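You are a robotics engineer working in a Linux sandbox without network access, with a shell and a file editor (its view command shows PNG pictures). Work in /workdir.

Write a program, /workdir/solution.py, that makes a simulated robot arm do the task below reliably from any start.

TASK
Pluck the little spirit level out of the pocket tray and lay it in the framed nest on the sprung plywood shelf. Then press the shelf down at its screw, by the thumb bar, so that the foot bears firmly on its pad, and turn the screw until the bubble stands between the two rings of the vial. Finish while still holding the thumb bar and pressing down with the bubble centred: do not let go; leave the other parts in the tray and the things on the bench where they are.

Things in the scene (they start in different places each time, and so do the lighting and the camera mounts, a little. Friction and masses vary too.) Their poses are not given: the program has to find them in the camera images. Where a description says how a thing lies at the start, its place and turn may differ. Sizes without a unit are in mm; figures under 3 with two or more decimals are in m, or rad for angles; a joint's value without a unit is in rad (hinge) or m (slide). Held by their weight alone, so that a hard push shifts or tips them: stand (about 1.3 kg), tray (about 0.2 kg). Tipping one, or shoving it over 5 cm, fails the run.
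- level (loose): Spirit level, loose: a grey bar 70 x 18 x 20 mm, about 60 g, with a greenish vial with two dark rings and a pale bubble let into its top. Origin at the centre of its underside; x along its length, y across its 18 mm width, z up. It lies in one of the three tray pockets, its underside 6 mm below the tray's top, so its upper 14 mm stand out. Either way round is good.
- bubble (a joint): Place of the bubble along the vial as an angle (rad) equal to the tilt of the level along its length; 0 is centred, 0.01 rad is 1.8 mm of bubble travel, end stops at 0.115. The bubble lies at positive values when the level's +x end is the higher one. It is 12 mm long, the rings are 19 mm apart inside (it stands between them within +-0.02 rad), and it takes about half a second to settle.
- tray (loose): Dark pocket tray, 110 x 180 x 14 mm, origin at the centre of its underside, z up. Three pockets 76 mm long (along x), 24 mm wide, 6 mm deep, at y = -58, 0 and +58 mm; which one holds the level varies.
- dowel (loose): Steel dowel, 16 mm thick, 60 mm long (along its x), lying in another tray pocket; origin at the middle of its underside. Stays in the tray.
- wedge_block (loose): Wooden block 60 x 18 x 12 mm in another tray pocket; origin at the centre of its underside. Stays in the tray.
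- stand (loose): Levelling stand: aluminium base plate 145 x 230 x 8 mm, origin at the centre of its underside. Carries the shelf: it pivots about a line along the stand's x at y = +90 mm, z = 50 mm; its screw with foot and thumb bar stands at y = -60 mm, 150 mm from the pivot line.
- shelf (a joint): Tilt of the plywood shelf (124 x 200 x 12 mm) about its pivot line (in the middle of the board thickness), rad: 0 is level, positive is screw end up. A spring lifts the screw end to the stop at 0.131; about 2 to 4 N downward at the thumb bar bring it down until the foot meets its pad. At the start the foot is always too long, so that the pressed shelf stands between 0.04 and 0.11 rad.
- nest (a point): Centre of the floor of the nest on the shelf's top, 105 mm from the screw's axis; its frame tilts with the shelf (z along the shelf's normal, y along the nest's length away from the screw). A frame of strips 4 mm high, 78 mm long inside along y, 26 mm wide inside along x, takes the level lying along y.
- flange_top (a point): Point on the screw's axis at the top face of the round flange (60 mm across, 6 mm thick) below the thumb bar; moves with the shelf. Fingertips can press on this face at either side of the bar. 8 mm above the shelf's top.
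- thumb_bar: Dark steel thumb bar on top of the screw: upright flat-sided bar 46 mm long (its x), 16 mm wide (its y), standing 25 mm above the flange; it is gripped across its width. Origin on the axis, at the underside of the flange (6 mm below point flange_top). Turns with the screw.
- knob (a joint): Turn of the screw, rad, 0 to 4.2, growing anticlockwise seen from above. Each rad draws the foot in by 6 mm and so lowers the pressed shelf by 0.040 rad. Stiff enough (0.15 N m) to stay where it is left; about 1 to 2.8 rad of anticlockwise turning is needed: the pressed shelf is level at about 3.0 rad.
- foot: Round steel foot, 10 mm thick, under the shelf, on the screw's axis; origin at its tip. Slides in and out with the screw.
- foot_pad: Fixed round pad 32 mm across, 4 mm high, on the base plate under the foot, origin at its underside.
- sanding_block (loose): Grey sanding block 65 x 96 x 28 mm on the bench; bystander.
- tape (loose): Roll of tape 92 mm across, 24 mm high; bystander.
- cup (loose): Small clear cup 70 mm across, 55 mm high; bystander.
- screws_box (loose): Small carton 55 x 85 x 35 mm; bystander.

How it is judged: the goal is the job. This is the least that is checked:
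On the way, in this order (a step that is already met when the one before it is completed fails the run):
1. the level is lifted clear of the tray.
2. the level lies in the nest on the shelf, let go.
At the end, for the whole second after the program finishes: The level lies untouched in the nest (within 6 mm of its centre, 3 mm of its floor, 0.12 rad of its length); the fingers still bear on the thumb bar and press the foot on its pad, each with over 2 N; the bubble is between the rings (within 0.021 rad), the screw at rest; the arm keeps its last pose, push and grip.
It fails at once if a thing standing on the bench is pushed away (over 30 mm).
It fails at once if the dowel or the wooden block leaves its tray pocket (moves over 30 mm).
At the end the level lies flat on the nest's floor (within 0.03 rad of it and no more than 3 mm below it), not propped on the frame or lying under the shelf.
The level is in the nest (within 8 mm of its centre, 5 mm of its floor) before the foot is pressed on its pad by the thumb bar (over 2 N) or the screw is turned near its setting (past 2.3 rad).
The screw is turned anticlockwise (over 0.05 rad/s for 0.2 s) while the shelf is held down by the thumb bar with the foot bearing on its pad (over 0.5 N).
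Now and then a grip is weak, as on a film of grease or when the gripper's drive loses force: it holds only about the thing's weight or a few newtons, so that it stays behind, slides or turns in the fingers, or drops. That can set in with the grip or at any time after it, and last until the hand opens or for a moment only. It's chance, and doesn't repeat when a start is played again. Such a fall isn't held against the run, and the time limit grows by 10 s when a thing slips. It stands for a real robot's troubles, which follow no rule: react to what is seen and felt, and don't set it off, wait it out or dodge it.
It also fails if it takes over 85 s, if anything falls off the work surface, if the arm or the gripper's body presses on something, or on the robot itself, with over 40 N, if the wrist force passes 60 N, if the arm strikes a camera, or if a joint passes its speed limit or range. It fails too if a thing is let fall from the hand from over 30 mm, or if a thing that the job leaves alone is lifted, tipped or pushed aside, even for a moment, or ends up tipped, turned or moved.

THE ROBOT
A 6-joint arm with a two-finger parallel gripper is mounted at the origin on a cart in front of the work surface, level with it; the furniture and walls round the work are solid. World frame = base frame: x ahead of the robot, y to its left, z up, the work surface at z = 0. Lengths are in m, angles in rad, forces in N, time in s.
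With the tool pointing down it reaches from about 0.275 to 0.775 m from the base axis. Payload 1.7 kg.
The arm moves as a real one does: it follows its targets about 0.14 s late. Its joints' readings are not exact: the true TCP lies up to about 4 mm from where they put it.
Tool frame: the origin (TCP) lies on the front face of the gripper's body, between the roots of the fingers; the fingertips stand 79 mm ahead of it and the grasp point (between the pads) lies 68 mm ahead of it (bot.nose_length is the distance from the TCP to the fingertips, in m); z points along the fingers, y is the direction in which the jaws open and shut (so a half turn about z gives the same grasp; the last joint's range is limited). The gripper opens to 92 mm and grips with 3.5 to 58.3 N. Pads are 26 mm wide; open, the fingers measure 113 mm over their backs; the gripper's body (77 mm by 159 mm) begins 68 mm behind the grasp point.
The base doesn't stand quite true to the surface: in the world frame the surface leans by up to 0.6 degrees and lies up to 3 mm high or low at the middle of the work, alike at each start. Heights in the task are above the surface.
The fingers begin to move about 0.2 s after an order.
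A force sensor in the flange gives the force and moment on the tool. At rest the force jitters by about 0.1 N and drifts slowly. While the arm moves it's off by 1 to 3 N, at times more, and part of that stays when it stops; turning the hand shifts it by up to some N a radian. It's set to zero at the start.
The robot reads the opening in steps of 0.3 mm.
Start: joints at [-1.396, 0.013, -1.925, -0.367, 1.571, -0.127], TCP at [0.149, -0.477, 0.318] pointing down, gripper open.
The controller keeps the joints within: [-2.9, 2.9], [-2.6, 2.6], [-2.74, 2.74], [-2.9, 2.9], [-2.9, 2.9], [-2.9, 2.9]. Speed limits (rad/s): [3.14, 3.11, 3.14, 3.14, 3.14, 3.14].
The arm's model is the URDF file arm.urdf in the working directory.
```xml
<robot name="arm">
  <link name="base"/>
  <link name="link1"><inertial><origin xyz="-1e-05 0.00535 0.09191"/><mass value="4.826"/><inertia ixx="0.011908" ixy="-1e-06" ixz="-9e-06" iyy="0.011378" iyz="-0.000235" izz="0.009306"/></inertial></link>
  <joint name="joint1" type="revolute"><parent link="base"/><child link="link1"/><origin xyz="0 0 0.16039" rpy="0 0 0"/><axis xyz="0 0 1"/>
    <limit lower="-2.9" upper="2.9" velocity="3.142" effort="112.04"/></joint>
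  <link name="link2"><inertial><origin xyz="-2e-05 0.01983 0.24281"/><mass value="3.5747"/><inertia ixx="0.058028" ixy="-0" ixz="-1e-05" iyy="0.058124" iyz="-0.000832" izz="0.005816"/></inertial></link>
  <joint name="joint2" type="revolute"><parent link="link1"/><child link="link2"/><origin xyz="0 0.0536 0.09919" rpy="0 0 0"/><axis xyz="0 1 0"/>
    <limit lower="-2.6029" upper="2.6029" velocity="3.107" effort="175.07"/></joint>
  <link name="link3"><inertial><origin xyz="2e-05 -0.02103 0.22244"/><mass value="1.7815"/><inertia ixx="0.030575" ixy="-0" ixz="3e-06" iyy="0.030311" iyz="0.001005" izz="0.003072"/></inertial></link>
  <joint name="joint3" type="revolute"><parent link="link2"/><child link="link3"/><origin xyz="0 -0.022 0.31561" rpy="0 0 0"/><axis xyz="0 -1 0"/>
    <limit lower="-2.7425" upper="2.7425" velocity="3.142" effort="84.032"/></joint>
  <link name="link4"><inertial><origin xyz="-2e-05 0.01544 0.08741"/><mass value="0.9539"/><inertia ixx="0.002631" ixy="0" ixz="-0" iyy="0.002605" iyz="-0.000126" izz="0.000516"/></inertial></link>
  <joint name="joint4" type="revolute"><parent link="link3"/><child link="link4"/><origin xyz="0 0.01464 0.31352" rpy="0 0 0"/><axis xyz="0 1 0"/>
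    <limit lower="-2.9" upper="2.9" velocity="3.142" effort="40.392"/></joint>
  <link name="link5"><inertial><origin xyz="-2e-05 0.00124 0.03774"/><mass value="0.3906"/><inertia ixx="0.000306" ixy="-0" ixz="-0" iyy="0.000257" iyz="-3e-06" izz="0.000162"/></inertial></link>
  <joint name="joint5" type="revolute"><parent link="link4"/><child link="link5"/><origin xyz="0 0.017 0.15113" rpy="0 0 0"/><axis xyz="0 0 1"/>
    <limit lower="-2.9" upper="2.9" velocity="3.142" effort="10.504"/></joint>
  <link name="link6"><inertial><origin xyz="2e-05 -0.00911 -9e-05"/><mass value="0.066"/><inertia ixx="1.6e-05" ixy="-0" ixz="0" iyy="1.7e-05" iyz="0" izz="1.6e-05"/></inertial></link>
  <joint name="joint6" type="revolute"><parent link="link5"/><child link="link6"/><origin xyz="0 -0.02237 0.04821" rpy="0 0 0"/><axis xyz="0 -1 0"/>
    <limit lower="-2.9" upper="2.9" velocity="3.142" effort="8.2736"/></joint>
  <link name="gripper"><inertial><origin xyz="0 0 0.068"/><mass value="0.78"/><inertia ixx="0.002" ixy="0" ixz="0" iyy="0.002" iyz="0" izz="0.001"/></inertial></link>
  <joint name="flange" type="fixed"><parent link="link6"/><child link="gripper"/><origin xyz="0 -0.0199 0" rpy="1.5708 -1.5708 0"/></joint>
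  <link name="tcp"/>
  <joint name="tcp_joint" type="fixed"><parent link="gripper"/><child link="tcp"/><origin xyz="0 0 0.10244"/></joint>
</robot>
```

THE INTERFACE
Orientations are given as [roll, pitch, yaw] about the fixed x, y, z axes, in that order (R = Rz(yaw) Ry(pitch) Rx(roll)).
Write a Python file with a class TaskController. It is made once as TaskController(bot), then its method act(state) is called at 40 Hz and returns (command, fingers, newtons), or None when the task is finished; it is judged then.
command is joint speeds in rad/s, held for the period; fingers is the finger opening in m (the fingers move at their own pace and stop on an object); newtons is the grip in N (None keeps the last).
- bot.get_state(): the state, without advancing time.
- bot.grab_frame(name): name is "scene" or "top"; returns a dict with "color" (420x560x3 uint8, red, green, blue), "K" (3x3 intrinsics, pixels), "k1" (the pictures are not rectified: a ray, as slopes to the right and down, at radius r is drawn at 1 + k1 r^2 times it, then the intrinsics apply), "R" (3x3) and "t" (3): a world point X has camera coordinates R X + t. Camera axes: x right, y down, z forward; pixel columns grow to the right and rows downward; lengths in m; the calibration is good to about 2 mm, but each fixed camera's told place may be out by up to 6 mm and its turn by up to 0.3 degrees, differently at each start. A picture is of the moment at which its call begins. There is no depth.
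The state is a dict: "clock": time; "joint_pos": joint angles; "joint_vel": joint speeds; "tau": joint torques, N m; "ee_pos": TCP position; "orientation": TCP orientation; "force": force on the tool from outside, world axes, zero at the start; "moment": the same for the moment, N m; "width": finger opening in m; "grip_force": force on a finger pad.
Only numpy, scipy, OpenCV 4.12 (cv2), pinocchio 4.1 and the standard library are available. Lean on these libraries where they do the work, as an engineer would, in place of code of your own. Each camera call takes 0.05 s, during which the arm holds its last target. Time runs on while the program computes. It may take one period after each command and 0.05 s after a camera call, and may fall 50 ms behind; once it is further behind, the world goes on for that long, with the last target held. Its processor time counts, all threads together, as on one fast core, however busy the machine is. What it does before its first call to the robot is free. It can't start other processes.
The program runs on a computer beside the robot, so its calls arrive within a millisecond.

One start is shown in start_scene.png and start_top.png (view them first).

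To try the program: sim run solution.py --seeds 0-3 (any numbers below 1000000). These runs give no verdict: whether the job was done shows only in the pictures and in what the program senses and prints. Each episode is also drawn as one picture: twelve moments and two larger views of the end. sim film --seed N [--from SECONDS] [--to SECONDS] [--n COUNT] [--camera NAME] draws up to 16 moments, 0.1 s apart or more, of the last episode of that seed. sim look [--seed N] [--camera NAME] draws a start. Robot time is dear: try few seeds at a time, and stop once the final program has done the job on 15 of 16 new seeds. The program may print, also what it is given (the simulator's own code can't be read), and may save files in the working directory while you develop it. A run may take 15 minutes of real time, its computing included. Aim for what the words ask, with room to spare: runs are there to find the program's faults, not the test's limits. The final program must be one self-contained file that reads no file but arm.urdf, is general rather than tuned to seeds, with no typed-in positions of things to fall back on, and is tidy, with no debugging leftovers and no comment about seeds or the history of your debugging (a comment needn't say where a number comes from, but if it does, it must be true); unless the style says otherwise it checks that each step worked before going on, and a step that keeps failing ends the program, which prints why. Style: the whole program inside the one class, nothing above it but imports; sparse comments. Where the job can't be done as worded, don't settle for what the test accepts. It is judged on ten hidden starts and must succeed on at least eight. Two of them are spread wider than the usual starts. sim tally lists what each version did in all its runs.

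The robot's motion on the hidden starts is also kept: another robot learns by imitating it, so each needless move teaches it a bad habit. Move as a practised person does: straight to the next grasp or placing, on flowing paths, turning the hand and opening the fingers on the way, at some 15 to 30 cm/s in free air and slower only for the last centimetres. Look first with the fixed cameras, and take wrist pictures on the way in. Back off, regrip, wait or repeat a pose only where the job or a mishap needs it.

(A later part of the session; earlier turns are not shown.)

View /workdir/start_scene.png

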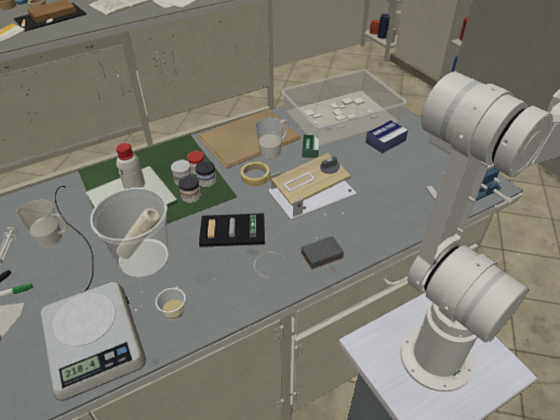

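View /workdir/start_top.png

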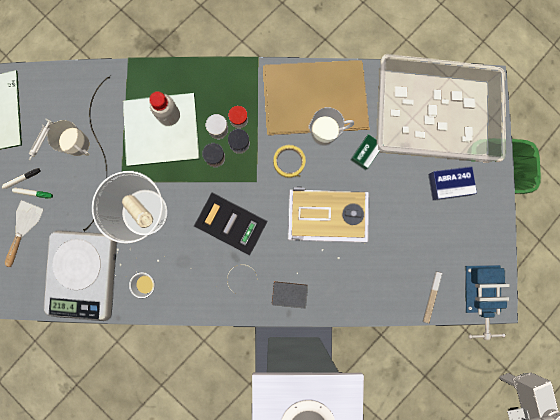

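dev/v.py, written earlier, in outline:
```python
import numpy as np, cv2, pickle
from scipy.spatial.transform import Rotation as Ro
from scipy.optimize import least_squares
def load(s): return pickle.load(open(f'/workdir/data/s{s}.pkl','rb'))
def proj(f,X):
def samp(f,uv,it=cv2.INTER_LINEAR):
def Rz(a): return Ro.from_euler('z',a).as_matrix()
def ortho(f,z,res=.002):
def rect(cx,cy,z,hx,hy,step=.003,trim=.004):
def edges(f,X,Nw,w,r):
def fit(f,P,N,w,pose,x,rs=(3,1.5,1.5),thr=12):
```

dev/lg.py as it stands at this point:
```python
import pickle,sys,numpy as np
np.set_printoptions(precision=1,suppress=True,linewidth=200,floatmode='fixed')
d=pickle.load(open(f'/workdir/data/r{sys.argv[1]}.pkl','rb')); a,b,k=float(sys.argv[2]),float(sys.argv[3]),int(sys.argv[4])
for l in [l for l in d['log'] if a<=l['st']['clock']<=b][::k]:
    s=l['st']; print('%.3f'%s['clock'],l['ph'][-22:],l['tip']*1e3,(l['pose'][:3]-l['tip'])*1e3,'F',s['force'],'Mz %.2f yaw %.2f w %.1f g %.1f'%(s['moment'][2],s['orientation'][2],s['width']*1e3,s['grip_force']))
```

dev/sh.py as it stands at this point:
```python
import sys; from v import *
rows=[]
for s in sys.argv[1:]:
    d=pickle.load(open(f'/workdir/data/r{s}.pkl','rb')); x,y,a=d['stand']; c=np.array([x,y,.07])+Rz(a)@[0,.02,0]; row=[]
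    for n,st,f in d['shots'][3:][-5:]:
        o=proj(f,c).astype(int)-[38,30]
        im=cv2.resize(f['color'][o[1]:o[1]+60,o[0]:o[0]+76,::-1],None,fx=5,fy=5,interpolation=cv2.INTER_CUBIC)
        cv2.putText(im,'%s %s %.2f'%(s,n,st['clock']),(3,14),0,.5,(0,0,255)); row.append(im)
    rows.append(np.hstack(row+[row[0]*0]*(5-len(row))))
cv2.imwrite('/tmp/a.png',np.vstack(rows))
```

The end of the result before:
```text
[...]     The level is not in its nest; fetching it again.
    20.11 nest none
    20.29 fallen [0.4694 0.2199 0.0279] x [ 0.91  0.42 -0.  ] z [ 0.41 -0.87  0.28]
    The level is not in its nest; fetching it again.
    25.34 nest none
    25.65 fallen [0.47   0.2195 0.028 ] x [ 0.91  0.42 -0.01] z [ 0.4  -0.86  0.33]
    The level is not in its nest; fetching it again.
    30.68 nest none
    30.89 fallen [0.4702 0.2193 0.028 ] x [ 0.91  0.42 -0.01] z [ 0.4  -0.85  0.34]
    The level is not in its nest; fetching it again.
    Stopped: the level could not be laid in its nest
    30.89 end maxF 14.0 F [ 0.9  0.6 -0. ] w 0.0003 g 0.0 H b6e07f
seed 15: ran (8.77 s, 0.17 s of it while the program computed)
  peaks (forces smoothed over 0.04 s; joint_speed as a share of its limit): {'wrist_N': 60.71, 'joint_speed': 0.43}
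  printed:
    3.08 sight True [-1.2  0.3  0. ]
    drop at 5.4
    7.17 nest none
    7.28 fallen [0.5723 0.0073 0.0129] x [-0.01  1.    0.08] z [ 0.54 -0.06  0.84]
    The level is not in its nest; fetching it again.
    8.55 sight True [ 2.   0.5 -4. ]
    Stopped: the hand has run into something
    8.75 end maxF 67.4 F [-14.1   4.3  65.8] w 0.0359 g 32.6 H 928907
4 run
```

```bash
cd /workdir/dev; cat > sh2.py <<'E'
import sys; from v import *
rows=[]
for s in sys.argv[1:]:
    s,*k=s.split(':'); d=pickle.load(open(f'/workdir/data/r{s}.pkl','rb')); row=[]
    idx=[i for i,(n,_,_) in enumerate(d['shots']) if n=='scene'][int(k[0]) if k else 1]
    for n,st,f in d['shots'][idx-1:idx+1]:
        o=proj(f,np.array([.5,.1,.02])).astype(int)-[95,50]
        im=cv2.resize(f['color'][o[1]:o[1]+100,o[0]:o[0]+190,::-1],None,fx=5,fy=5,interpolation=cv2.INTER_CUBIC)
        cv2.putText(im,'%s %s %.2f'%(s,n,st['clock']),(3,14),0,.5,(0,0,255)); row.append(im)
    rows.append(np.hstack(row))
cv2.imwrite('/tmp/a.png',np.vstack(rows))
E
python3 sh2.py 12 13 14 15; python3 lg.py 14 10 13.5 4;  python3 lg.py 15 8.3 9 1
```

View /tmp/a.png

```text
10.008 ay_level/pick/approach [463.8  58.3 169.4] [ 0.5 30.8 -3.9] F [ 0.3 -0.2 -1.5] Mz -0.01 yaw 0.74 w 87.9 g 0.0
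10.108 ay_level/pick/approach [464.5  76.9 167.6] [ 0.5 30.8 -4.2] F [1.1 0.1 0.5] Mz -0.01 yaw 0.88 w 87.9 g 0.0
10.208 ay_level/pick/approach [464.6  95.5 165.0] [ 1.2 30.7 -4.2] F [-0.1  0.8 -0.5] Mz -0.02 yaw 1.02 w 87.9 g 0.0
10.308 ay_level/pick/approach [465.3 114.1 162.5] [ 1.3 30.7 -4.7] F [ 0.9  1.3 -0.8] Mz -0.01 yaw 1.16 w 87.9 g 0.0
10.408 ay_level/pick/approach [466.3 132.6 159.9] [ 1.1 30.7 -5.7] F [0.9 0.1 0.1] Mz -0.00 yaw 1.30 w 87.9 g 0.0
10.508 ay_level/pick/approach [467.2 151.0 156.7] [ 1.0 30.5 -7.0] F [0.0 0.5 0.8] Mz -0.01 yaw 1.44 w 87.9 g 0.0
10.608 ay_level/pick/approach [468.2 169.4 152.7] [ 0.8 28.1 -8.4] F [0.0 0.6 0.6] Mz -0.01 yaw 1.59 w 87.9 g 0.0
10.708 ay_level/pick/approach [469.0 186.6 147.8] [ 0.5 23.3 -9.5] F [ 0.9  1.0 -0.1] Mz -0.01 yaw 1.73 w 87.9 g 0.0
10.808 ay_level/pick/approach [469.7 200.8 142.0] [  0.2  17.3 -11.2] F [0.6 1.0 0.2] Mz -0.01 yaw 1.84 w 87.9 g 0.0
10.908 ay_level/pick/approach [470.3 211.3 135.2] [ -0.2   8.9 -14.4] F [-0.2  1.9  0.7] Mz 0.01 yaw 1.93 w 87.9 g 0.0
11.008 ay_level/pick/approach [472.2 216.8 128.1] [ -2.1   3.3 -23.9] F [1.0 2.0 1.0] Mz -0.01 yaw 1.98 w 87.9 g 0.0
11.108 ay_level/pick/approach [473.7 218.2 116.7] [ -3.6   1.9 -34.5] F [0.7 1.4 1.5] Mz -0.02 yaw 1.99 w 87.9 g 0.0
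11.208 ay_level/pick/approach [473.9 218.4  97.6] [ -3.8   1.7 -33.4] F [0.6 1.5 0.2] Mz -0.01 yaw 2.00 w 87.9 g 0.0
11.308 ay_level/pick/approach [472.6 218.3  75.9] [ -2.6   1.8 -24.7] F [0.6 0.7 0.3] Mz -0.01 yaw 1.99 w 87.9 g 0.0
11.408 ay_level/pick/approach [471.7 218.2  59.1] [ -1.9   1.9 -15.9] F [0.3 1.7 0.1] Mz 0.00 yaw 1.99 w 87.9 g 0.0
11.508 _level/pick/touch_down [471.6 218.1  48.1] [-1.7  1.9 -8.1] F [-0.3  1.2  0.4] Mz -0.01 yaw 1.99 w 87.9 g 0.0
11.608 _level/pick/touch_down [471.4 218.4  42.4] [-1.6  1.6 -4.2] F [0.3 1.5 0.2] Mz -0.01 yaw 1.99 w 87.9 g 0.0
11.708 _level/pick/touch_down [471.3 219.1  40.4] [-1.5  0.9 -4.0] F [0.3 1.2 0.4] Mz -0.00 yaw 2.00 w 87.9 g 0.0
11.808 _level/pick/touch_down [471.3 219.6  39.0] [-1.5  0.4 -4.4] F [0.6 1.2 0.3] Mz -0.01 yaw 2.00 w 87.9 g 0.0
11.908 _level/pick/touch_down [470.9 219.9  36.9] [-1.2  0.1 -4.1] F [0.4 1.3 0.2] Mz -0.01 yaw 2.00 w 87.9 g 0.0
12.008 _level/pick/touch_down [470.5 220.0  34.7] [-0.8  0.0 -3.6] F [0.3 1.1 0.5] Mz -0.02 yaw 2.00 w 87.9 g 0.0
12.108 _level/pick/touch_down [470.3 220.0  32.6] [-0.6 -0.0 -3.4] F [0.2 1.0 0.2] Mz -0.04 yaw 2.00 w 87.9 g 0.0
12.208 ck/close_on_level/hold [470.3 220.1  30.7] [-0.5 -0.1 -2.4] F [0.4 1.2 0.2] Mz 0.00 yaw 2.00 w 87.9 g 0.0
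12.308 ck/close_on_level/hold [470.1 220.0  29.0] [-0.3 -0.0 -0.7] F [0.2 1.3 0.4] Mz -0.01 yaw 2.00 w 87.9 g 0.0
12.408 ck/close_on_level/hold [470.0 220.0  28.5] [-0.2 -0.0 -0.2] F [0.1 1.0 0.6] Mz -0.02 yaw 2.00 w 86.0 g 0.0
12.508 ck/close_on_level/hold [470.1 220.0  28.6] [-0.3 -0.0 -0.3] F [0.3 1.4 0.4] Mz -0.01 yaw 2.00 w 65.5 g 0.0
12.608 _level/stand_back/move [470.1 220.0  28.6] [-0.3 -0.1  3.6] F [0.2 1.1 0.2] Mz -0.01 yaw 2.00 w 39.4 g 0.0
12.708 _level/stand_back/move [469.8 220.0  28.8] [ 0.1 -0.7 15.1] F [0.6 1.3 0.1] Mz -0.02 yaw 2.00 w 12.9 g 0.0
12.808 _level/stand_back/move [467.9 219.8  34.3] [ 2.8 -3.5 28.5] F [ 0.5  0.9 -1.0] Mz -0.01 yaw 1.99 w 1.6 g 0.0
12.908 _level/stand_back/move [467.0 218.6  48.6] [ 5.8 -9.8 37.1] F [-0.2  1.9 -0.9] Mz -0.01 yaw 1.97 w 0.3 g 0.0
13.008 _level/stand_back/move [468.0 215.0  69.6] [  8.0 -17.2  36.0] F [-0.3  2.9 -1.0] Mz -0.02 yaw 1.92 w 0.3 g 0.0
13.108 _level/stand_back/move [471.9 206.7  92.6] [  7.7 -21.7  28.9] F [0.4 2.0 0.6] Mz -0.03 yaw 1.83 w 0.3 g 0.0
13.208 _level/stand_back/move [475.9 195.1 111.7] [  7.6 -24.2  22.6] F [0.6 1.8 0.5] Mz -0.02 yaw 1.72 w 0.3 g 0.0
13.308 _level/stand_back/move [479.8 181.8 126.2] [  7.9 -25.5  18.5] F [ 0.1  0.5 -0.1] Mz -0.02 yaw 1.60 w 0.3 g 0.0
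13.408 _level/stand_back/move [483.8 167.5 137.6] [  8.1 -26.3  15.6] F [-0.2  1.1 -0.5] Mz -0.03 yaw 1.47 w 0.3 g 0.0
8.300 ay_level/pick/approach [574.0  -0.7 135.9] [ -1.7   6.0 -36.9] F [-0.2  0.5  0.5] Mz 0.02 yaw -1.56 w 35.9 g 0.0
8.325 ay_level/pick/approach [574.0   1.4 131.4] [ -1.7   3.8 -39.0] F [-0.6  0.7  0.7] Mz 0.00 yaw -1.56 w 35.9 g 0.0
8.350 ay_level/pick/approach [574.0   2.8 126.7] [ -1.7   2.3 -40.9] F [-0.7  0.9  1.0] Mz 0.00 yaw -1.56 w 35.9 g 0.0
8.375 ay_level/pick/approach [574.1   3.7 121.8] [ -1.8   1.3 -42.3] F [-0.4 -0.2  0.7] Mz -0.01 yaw -1.56 w 35.9 g 0.0
8.400 ay_level/pick/approach [574.2   4.1 116.7] [ -1.9   0.9 -43.0] F [ 0.1 -0.4  1.0] Mz 0.01 yaw -1.56 w 35.9 g 0.0
8.425 ay_level/pick/approach [574.4   4.3 111.3] [ -2.1   0.7 -43.2] F [-0.0 -0.3  0.9] Mz 0.00 yaw -1.56 w 35.9 g 0.0
8.450 ay_level/pick/approach [574.6   4.3 105.5] [ -2.3   0.7 -42.7] F [ 0.3 -0.8  1.6] Mz 0.01 yaw -1.56 w 35.9 g 0.0
8.475 ay_level/pick/approach [574.6   4.3  99.4] [ -2.3   0.8 -41.6] F [ 0.8 -0.6  1.5] Mz -0.01 yaw -1.56 w 35.9 g 0.0
8.500 ay_level/pick/approach [575.4   4.4  93.1] [ -3.1   0.8 -40.0] F [ 0.5 -0.5  1.2] Mz 0.02 yaw -1.56 w 35.9 g 0.0
8.575 ay_level/pick/approach [575.1   4.5  74.5] [ -2.8   0.8 -25.7] F [ 0.2 -0.2 -0.4] Mz 0.02 yaw -1.56 w 35.9 g 0.0
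8.600 ay_level/pick/approach [574.8   4.7  69.1] [ -2.5   0.8 -24.4] F [ 0.0  0.2 -0.8] Mz 0.02 yaw -1.56 w 35.9 g 0.0
8.625 ay_level/pick/approach [574.5   4.8  64.7] [ -2.2   0.8 -23.7] F [-1.3  0.3  3.3] Mz 0.01 yaw -1.56 w 35.9 g 4.0
8.650 ay_level/pick/approach [576.8   5.0  63.8] [ -4.5   0.8 -26.2] F [-12.8   3.9  55.9] Mz 0.16 yaw -1.56 w 35.9 g 28.2
8.675 ay_level/pick/approach [579.5   5.0  63.8] [ -7.2   0.9 -29.3] F [-4.9  3.7 28.7] Mz 0.09 yaw -1.56 w 35.9 g 14.0
8.700 ay_level/pick/approach [581.6   4.8  63.5] [ -9.3   1.2 -31.8] F [-9.7  3.7 44.0] Mz 0.13 yaw -1.56 w 35.9 g 21.9
8.725 ay_level/pick/approach [583.7   4.7  63.1] [-11.4   1.4 -33.9] F [-12.0   4.6  57.3] Mz 0.16 yaw -1.56 w 35.9 g 28.4
8.750 ay_level/pick/approach [585.7   4.7  62.8] [-13.4   1.5 -33.6] F [-14.1   4.3  65.8] Mz 0.16 yaw -1.56 w 35.9 g 32.6
```

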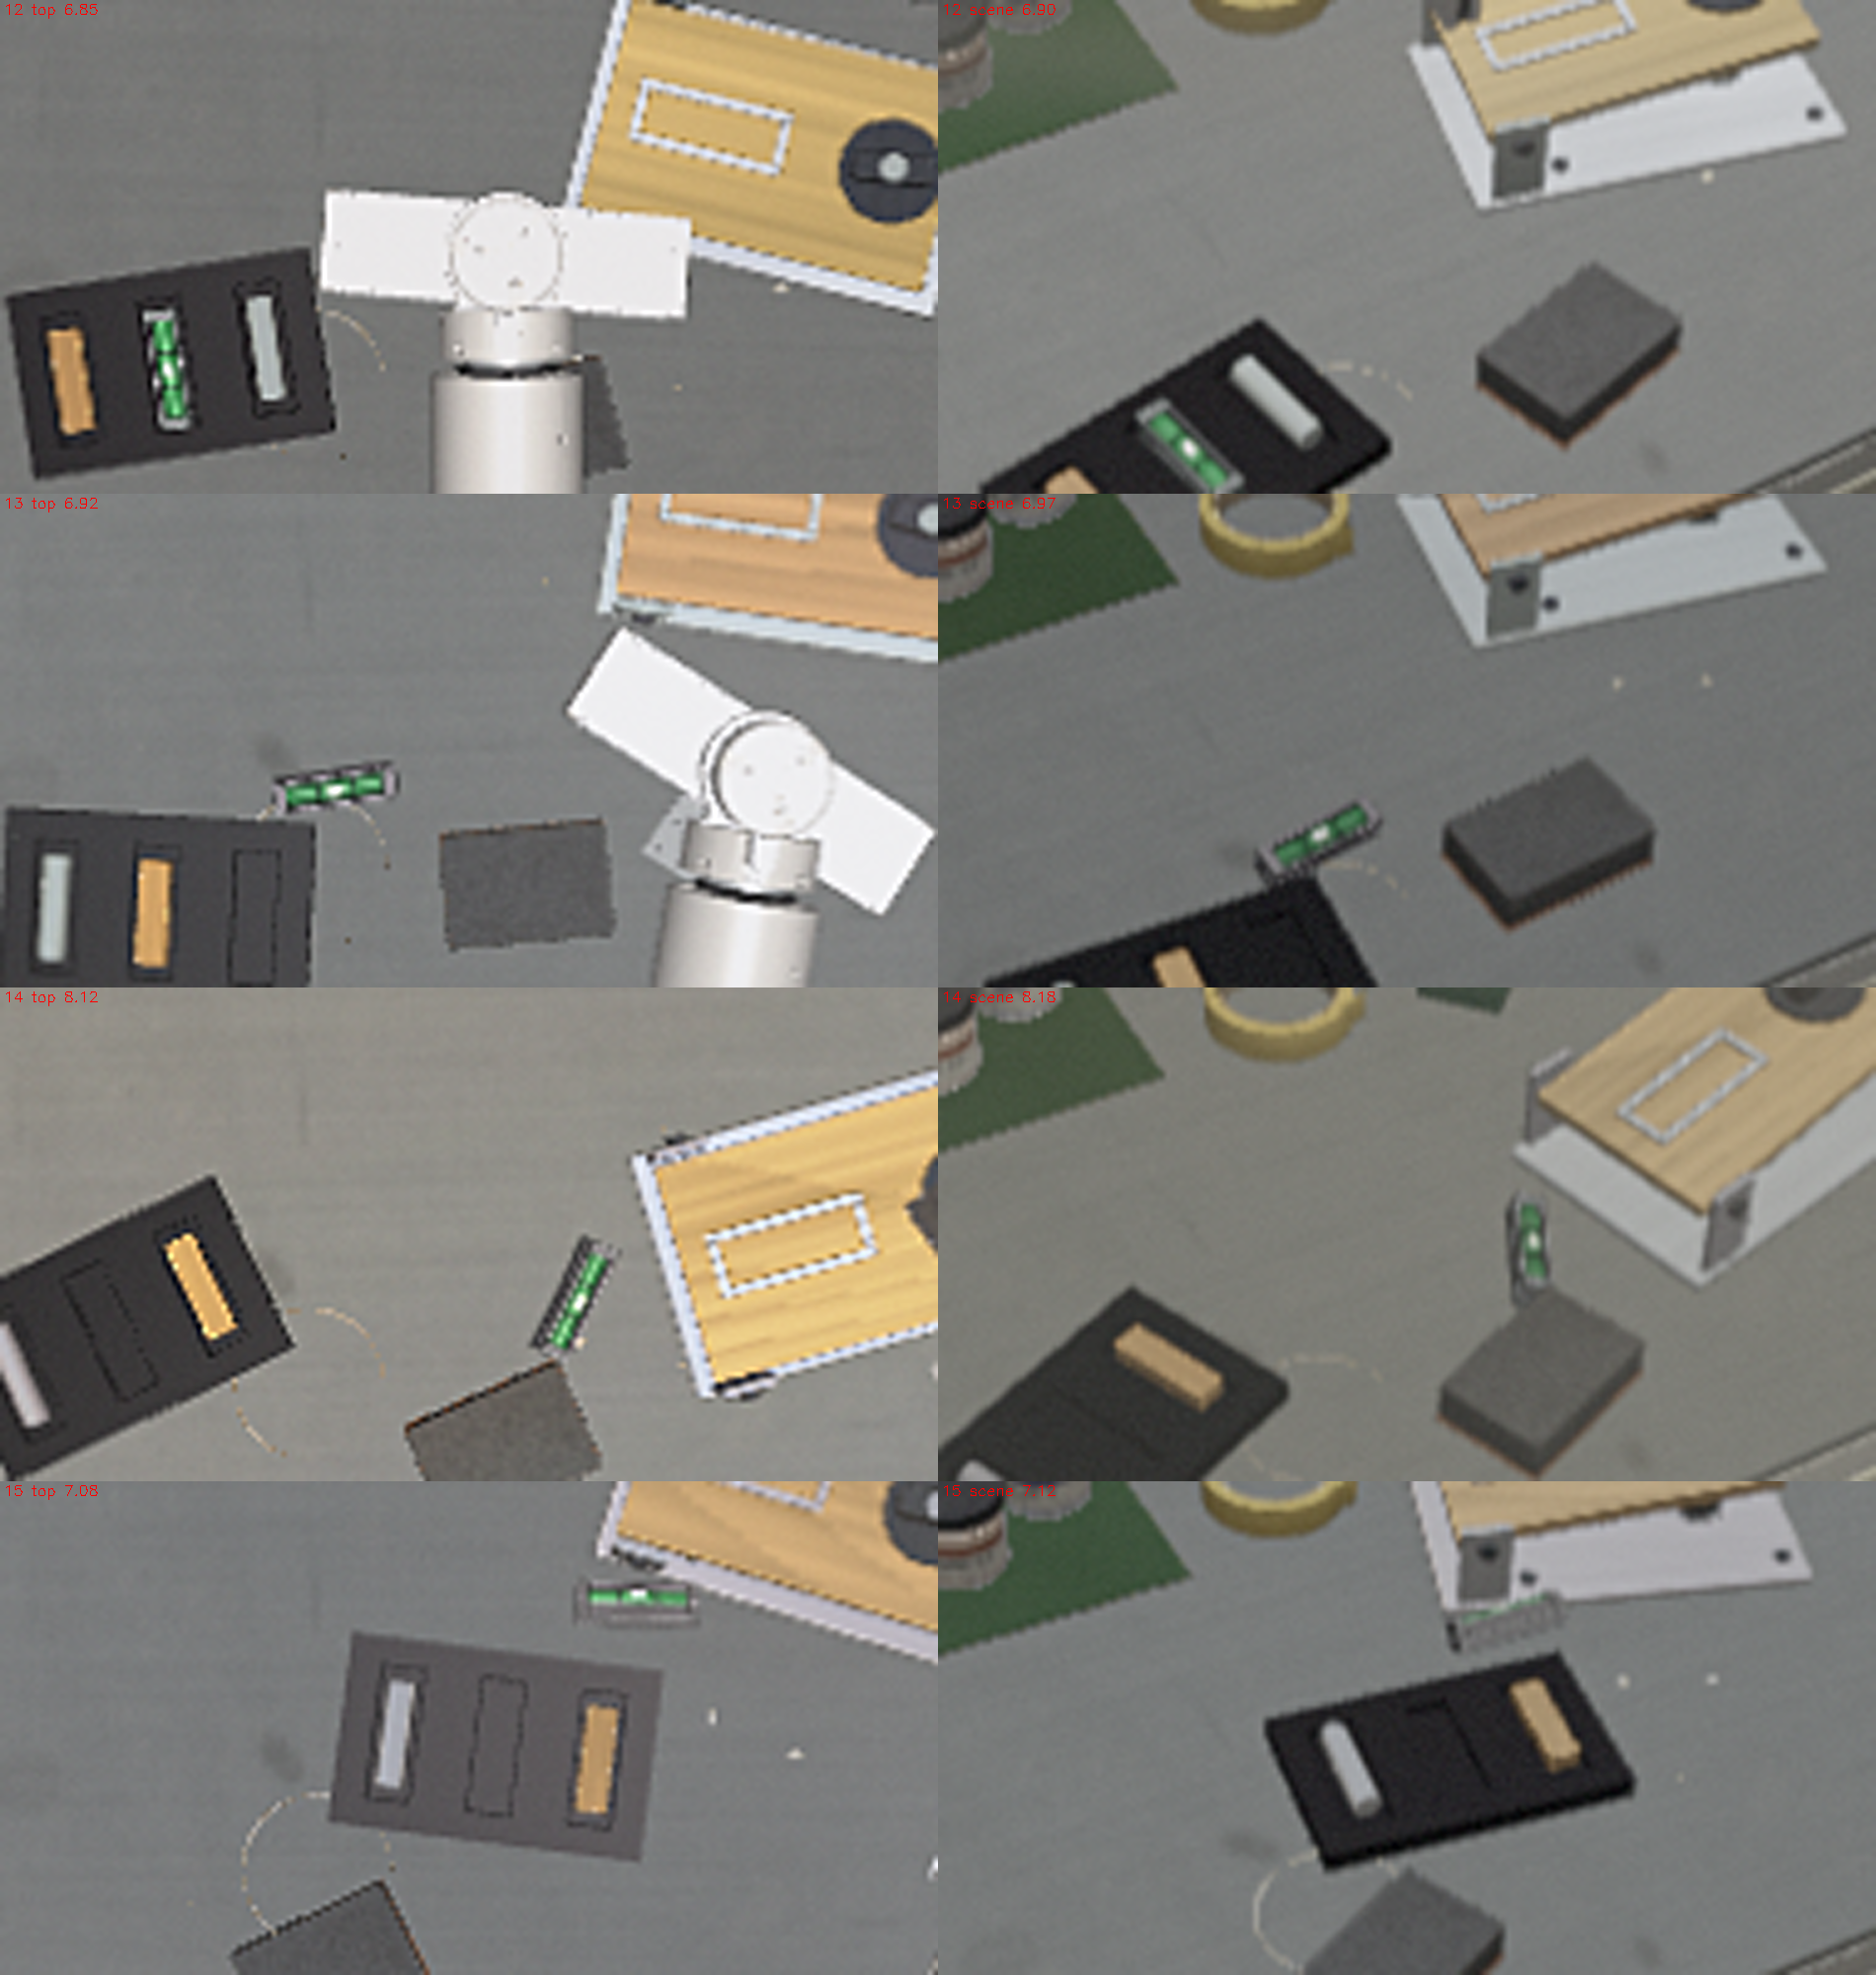

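```bash
cd /workdir/dev; python3 lg.py 14 4.3 6.3 2; cat > dif.py <<'E'
import sys; from v import *
rows=[]
for s in (12,13,14,15):
    d=pickle.load(open(f'/workdir/data/r{s}.pkl','rb')); row=[]
    idx=[i for i,(n,_,_) in enumerate(d['shots']) if n=='scene'][1]
    for k in (0,1):
        f=d['shots'][idx-1+k][2]; df=np.abs(f['color'].astype(float)-d['shots'][k][2]['color'])
        o=proj(f,np.array([.5,.15,.02])).astype(int)-[95,50]
        row.append(cv2.resize((3*df[o[1]:o[1]+100,o[0]:o[0]+190,::-1]).clip(0,255).astype('u1'),None,fx=4,fy=4,interpolation=cv2.INTER_NEAREST))
    rows.append(np.hstack(row))
cv2.imwrite('/tmp/a.png',np.vstack(rows))
E
python3 dif.py
```

View /tmp/a.png

```text
4.300 _level/pick/touch_down [448.3 311.1  26.3] [ 0.8 -0.2 -3.9] F [ 0.5  0.4 -0.1] Mz -0.01 yaw 0.43 w 46.0 g 0.0
4.350 _level/pick/touch_down [448.7 311.4  25.8] [ 0.3 -0.5 -4.3] F [ 0.9  0.5 -0.1] Mz -0.01 yaw 0.43 w 46.0 g 0.0
4.400 _level/pick/touch_down [449.1 311.6  25.1] [-0.1 -0.7 -4.5] F [0.5 0.4 0.0] Mz -0.01 yaw 0.43 w 46.0 g 0.0
4.450 _level/pick/touch_down [449.3 311.7  24.3] [-0.3 -0.8 -4.6] F [0.7 0.5 0.3] Mz -0.03 yaw 0.43 w 46.0 g 0.0
4.500 _level/pick/touch_down [449.3 311.7  23.2] [-0.3 -0.8 -4.4] F [0.6 0.4 0.9] Mz -0.02 yaw 0.43 w 46.0 g 0.0
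4.550 _level/pick/touch_down [449.2 311.6  22.0] [-0.2 -0.7 -4.1] F [0.7 0.5 0.0] Mz -0.01 yaw 0.43 w 46.0 g 0.0
4.600 _level/pick/touch_down [449.2 311.6  20.8] [-0.1 -0.7 -3.8] F [0.2 0.4 0.5] Mz -0.02 yaw 0.43 w 46.0 g 0.0
4.650 _level/pick/touch_down [449.1 311.6  19.7] [-0.1 -0.7 -3.6] F [ 0.6  0.5 -0.1] Mz -0.03 yaw 0.43 w 46.0 g 0.0
4.700 _level/pick/touch_down [449.1 311.5  18.7] [-0.0 -0.6 -3.5] F [0.4 0.2 0.1] Mz -0.03 yaw 0.43 w 46.0 g 0.0
4.750 ck/close_on_level/hold [449.8 311.9  14.0] [-0.8 -1.0  1.0] F [-2.2 -0.8  8.7] Mz 0.05 yaw 0.43 w 46.0 g 4.0
4.800 ck/close_on_level/hold [450.3 312.2  14.0] [-1.2 -1.3  1.0] F [-3.6 -1.2 10.1] Mz 0.07 yaw 0.43 w 46.0 g 5.2
4.850 ck/close_on_level/hold [450.3 312.2  14.0] [-1.3 -1.3  1.0] F [-0.1  0.6  6.4] Mz -0.01 yaw 0.43 w 46.0 g 3.1
4.900 ck/close_on_level/hold [450.1 312.1  14.1] [-1.1 -1.2  0.9] F [2.2 1.3 2.2] Mz -0.07 yaw 0.43 w 46.0 g 1.1
4.950 ck/close_on_level/hold [449.7 312.0  14.1] [-0.7 -1.1  0.9] F [-0.4  2.9  2.2] Mz -0.03 yaw 0.43 w 44.1 g 1.2
5.000 ck/close_on_level/hold [449.5 311.8  14.1] [-0.4 -0.9  0.9] F [0.4 0.7 0.5] Mz -0.02 yaw 0.43 w 35.3 g 0.2
5.050 ck/close_on_level/hold [449.3 311.8  14.1] [-0.3 -0.9  0.9] F [0.7 0.3 0.3] Mz -0.01 yaw 0.43 w 23.3 g 0.0
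5.100 y_level/place/approach [449.3 311.7  14.4] [-0.3 -0.9  2.4] F [ 0.8  0.2 -0.6] Mz 0.01 yaw 0.43 w 18.0 g 25.0
5.150 y_level/place/approach [449.4 311.8  14.7] [-0.3 -0.9  4.4] F [ 0.8  0.4 -0.6] Mz -0.02 yaw 0.43 w 18.0 g 25.0
5.200 y_level/place/approach [449.3 311.7  15.3] [-0.2 -1.2  8.6] F [ 0.6  0.4 -0.9] Mz -0.01 yaw 0.43 w 18.0 g 25.0
5.250 y_level/place/approach [449.2 311.7  16.6] [-0.0 -1.8 14.1] F [ 1.1  0.6 -1.1] Mz -0.01 yaw 0.43 w 18.0 g 25.0
5.300 y_level/place/approach [448.8 311.4  19.1] [ 0.6 -3.3 20.3] F [ 0.6  0.4 -2.3] Mz -0.01 yaw 0.43 w 18.0 g 7.2
5.350 y_level/place/approach [448.3 311.0  23.4] [ 1.3 -6.0 26.2] F [ 0.8  0.2 -1.8] Mz 0.00 yaw 0.43 w 18.0 g 5.2
5.400 y_level/place/approach [448.2 310.0  29.8] [  2.0 -10.2  31.0] F [ 0.4  0.3 -2.1] Mz -0.01 yaw 0.42 w 18.0 g 25.0
5.450 y_level/place/approach [448.5 308.2  38.2] [  2.5 -15.7  33.4] F [-0.3  0.2 -1.5] Mz -0.02 yaw 0.41 w 17.6 g 25.0
5.500 y_level/place/approach [449.1 305.1  48.3] [  2.8 -21.2  32.6] F [-0.2  1.3 -1.6] Mz -0.03 yaw 0.40 w 17.6 g 25.0
5.550 y_level/place/approach [450.0 300.2  59.4] [  2.9 -25.9  29.4] F [ 1.3  0.6 -1.0] Mz 0.01 yaw 0.37 w 17.6 g 25.0
5.600 y_level/place/approach [451.3 293.7  70.6] [  2.7 -29.6  24.8] F [ 1.1  0.6 -1.4] Mz -0.03 yaw 0.34 w 17.6 g 25.0
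5.650 y_level/place/approach [452.7 285.6  80.9] [  2.4 -32.2  20.0] F [ 0.8  0.9 -0.9] Mz -0.02 yaw 0.31 w 17.6 g 25.0
5.700 y_level/place/approach [454.0 276.4  89.7] [  2.3 -34.0  15.8] F [ 0.3  0.5 -0.2] Mz -0.02 yaw 0.26 w 17.6 g 25.0
5.750 y_level/place/approach [455.2 266.3  96.8] [  2.3 -35.1  12.5] F [0.7 1.0 0.1] Mz -0.02 yaw 0.22 w 17.6 g 25.0
5.800 y_level/place/approach [456.3 255.7 102.5] [  2.4 -35.8   9.9] F [ 0.3  0.3 -0.0] Mz -0.02 yaw 0.17 w 17.6 g 25.0
5.850 y_level/place/approach [457.4 244.7 107.1] [  2.5 -36.3   7.9] F [ 0.1  0.3 -0.7] Mz -0.01 yaw 0.12 w 17.6 g 25.0
5.900 y_level/place/approach [458.5 233.5 110.9] [  2.7 -36.6   6.3] F [ 0.6  1.0 -1.8] Mz -0.03 yaw 0.07 w 17.6 g 25.0
5.950 y_level/place/approach [459.6 222.1 114.0] [  2.7 -36.7   4.8] F [-0.6  0.6 -0.8] Mz -0.01 yaw 0.02 w 17.6 g 25.0
6.000 y_level/place/approach [460.8 210.6 116.6] [  2.8 -36.9   3.5] F [-0.3  0.3 -0.6] Mz -0.02 yaw -0.03 w 17.6 g 25.0
6.050 y_level/place/approach [462.0 199.1 118.7] [  2.8 -37.0   2.4] F [ 0.6 -0.4 -0.3] Mz -0.02 yaw -0.09 w 17.6 g 25.0
6.100 y_level/place/approach [463.3 187.5 120.5] [  2.8 -37.0   1.4] F [ 0.7  1.2 -1.0] Mz -0.00 yaw -0.14 w 17.6 g 25.0
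6.150 y_level/place/approach [464.5 175.9 121.8] [  2.8 -37.0   0.5] F [ 0.3  0.6 -1.2] Mz -0.01 yaw -0.19 w 17.6 g 25.0
6.200 y_level/place/approach [465.6 164.2 122.7] [  3.0 -37.0  -0.2] F [ 1.4  1.3 -0.8] Mz -0.01 yaw -0.25 w 17.6 g 25.0
6.250 y_level/place/approach [466.5 152.5 123.1] [  3.3 -36.9  -0.6] F [ 1.0  0.8 -1.0] Mz -0.02 yaw -0.30 w 17.6 g 25.0
6.300 y_level/place/approach [467.2 140.8 123.1] [  3.8 -36.9  -0.6] F [-0.1  0.3 -1.3] Mz -0.02 yaw -0.35 w 17.6 g 25.0
```

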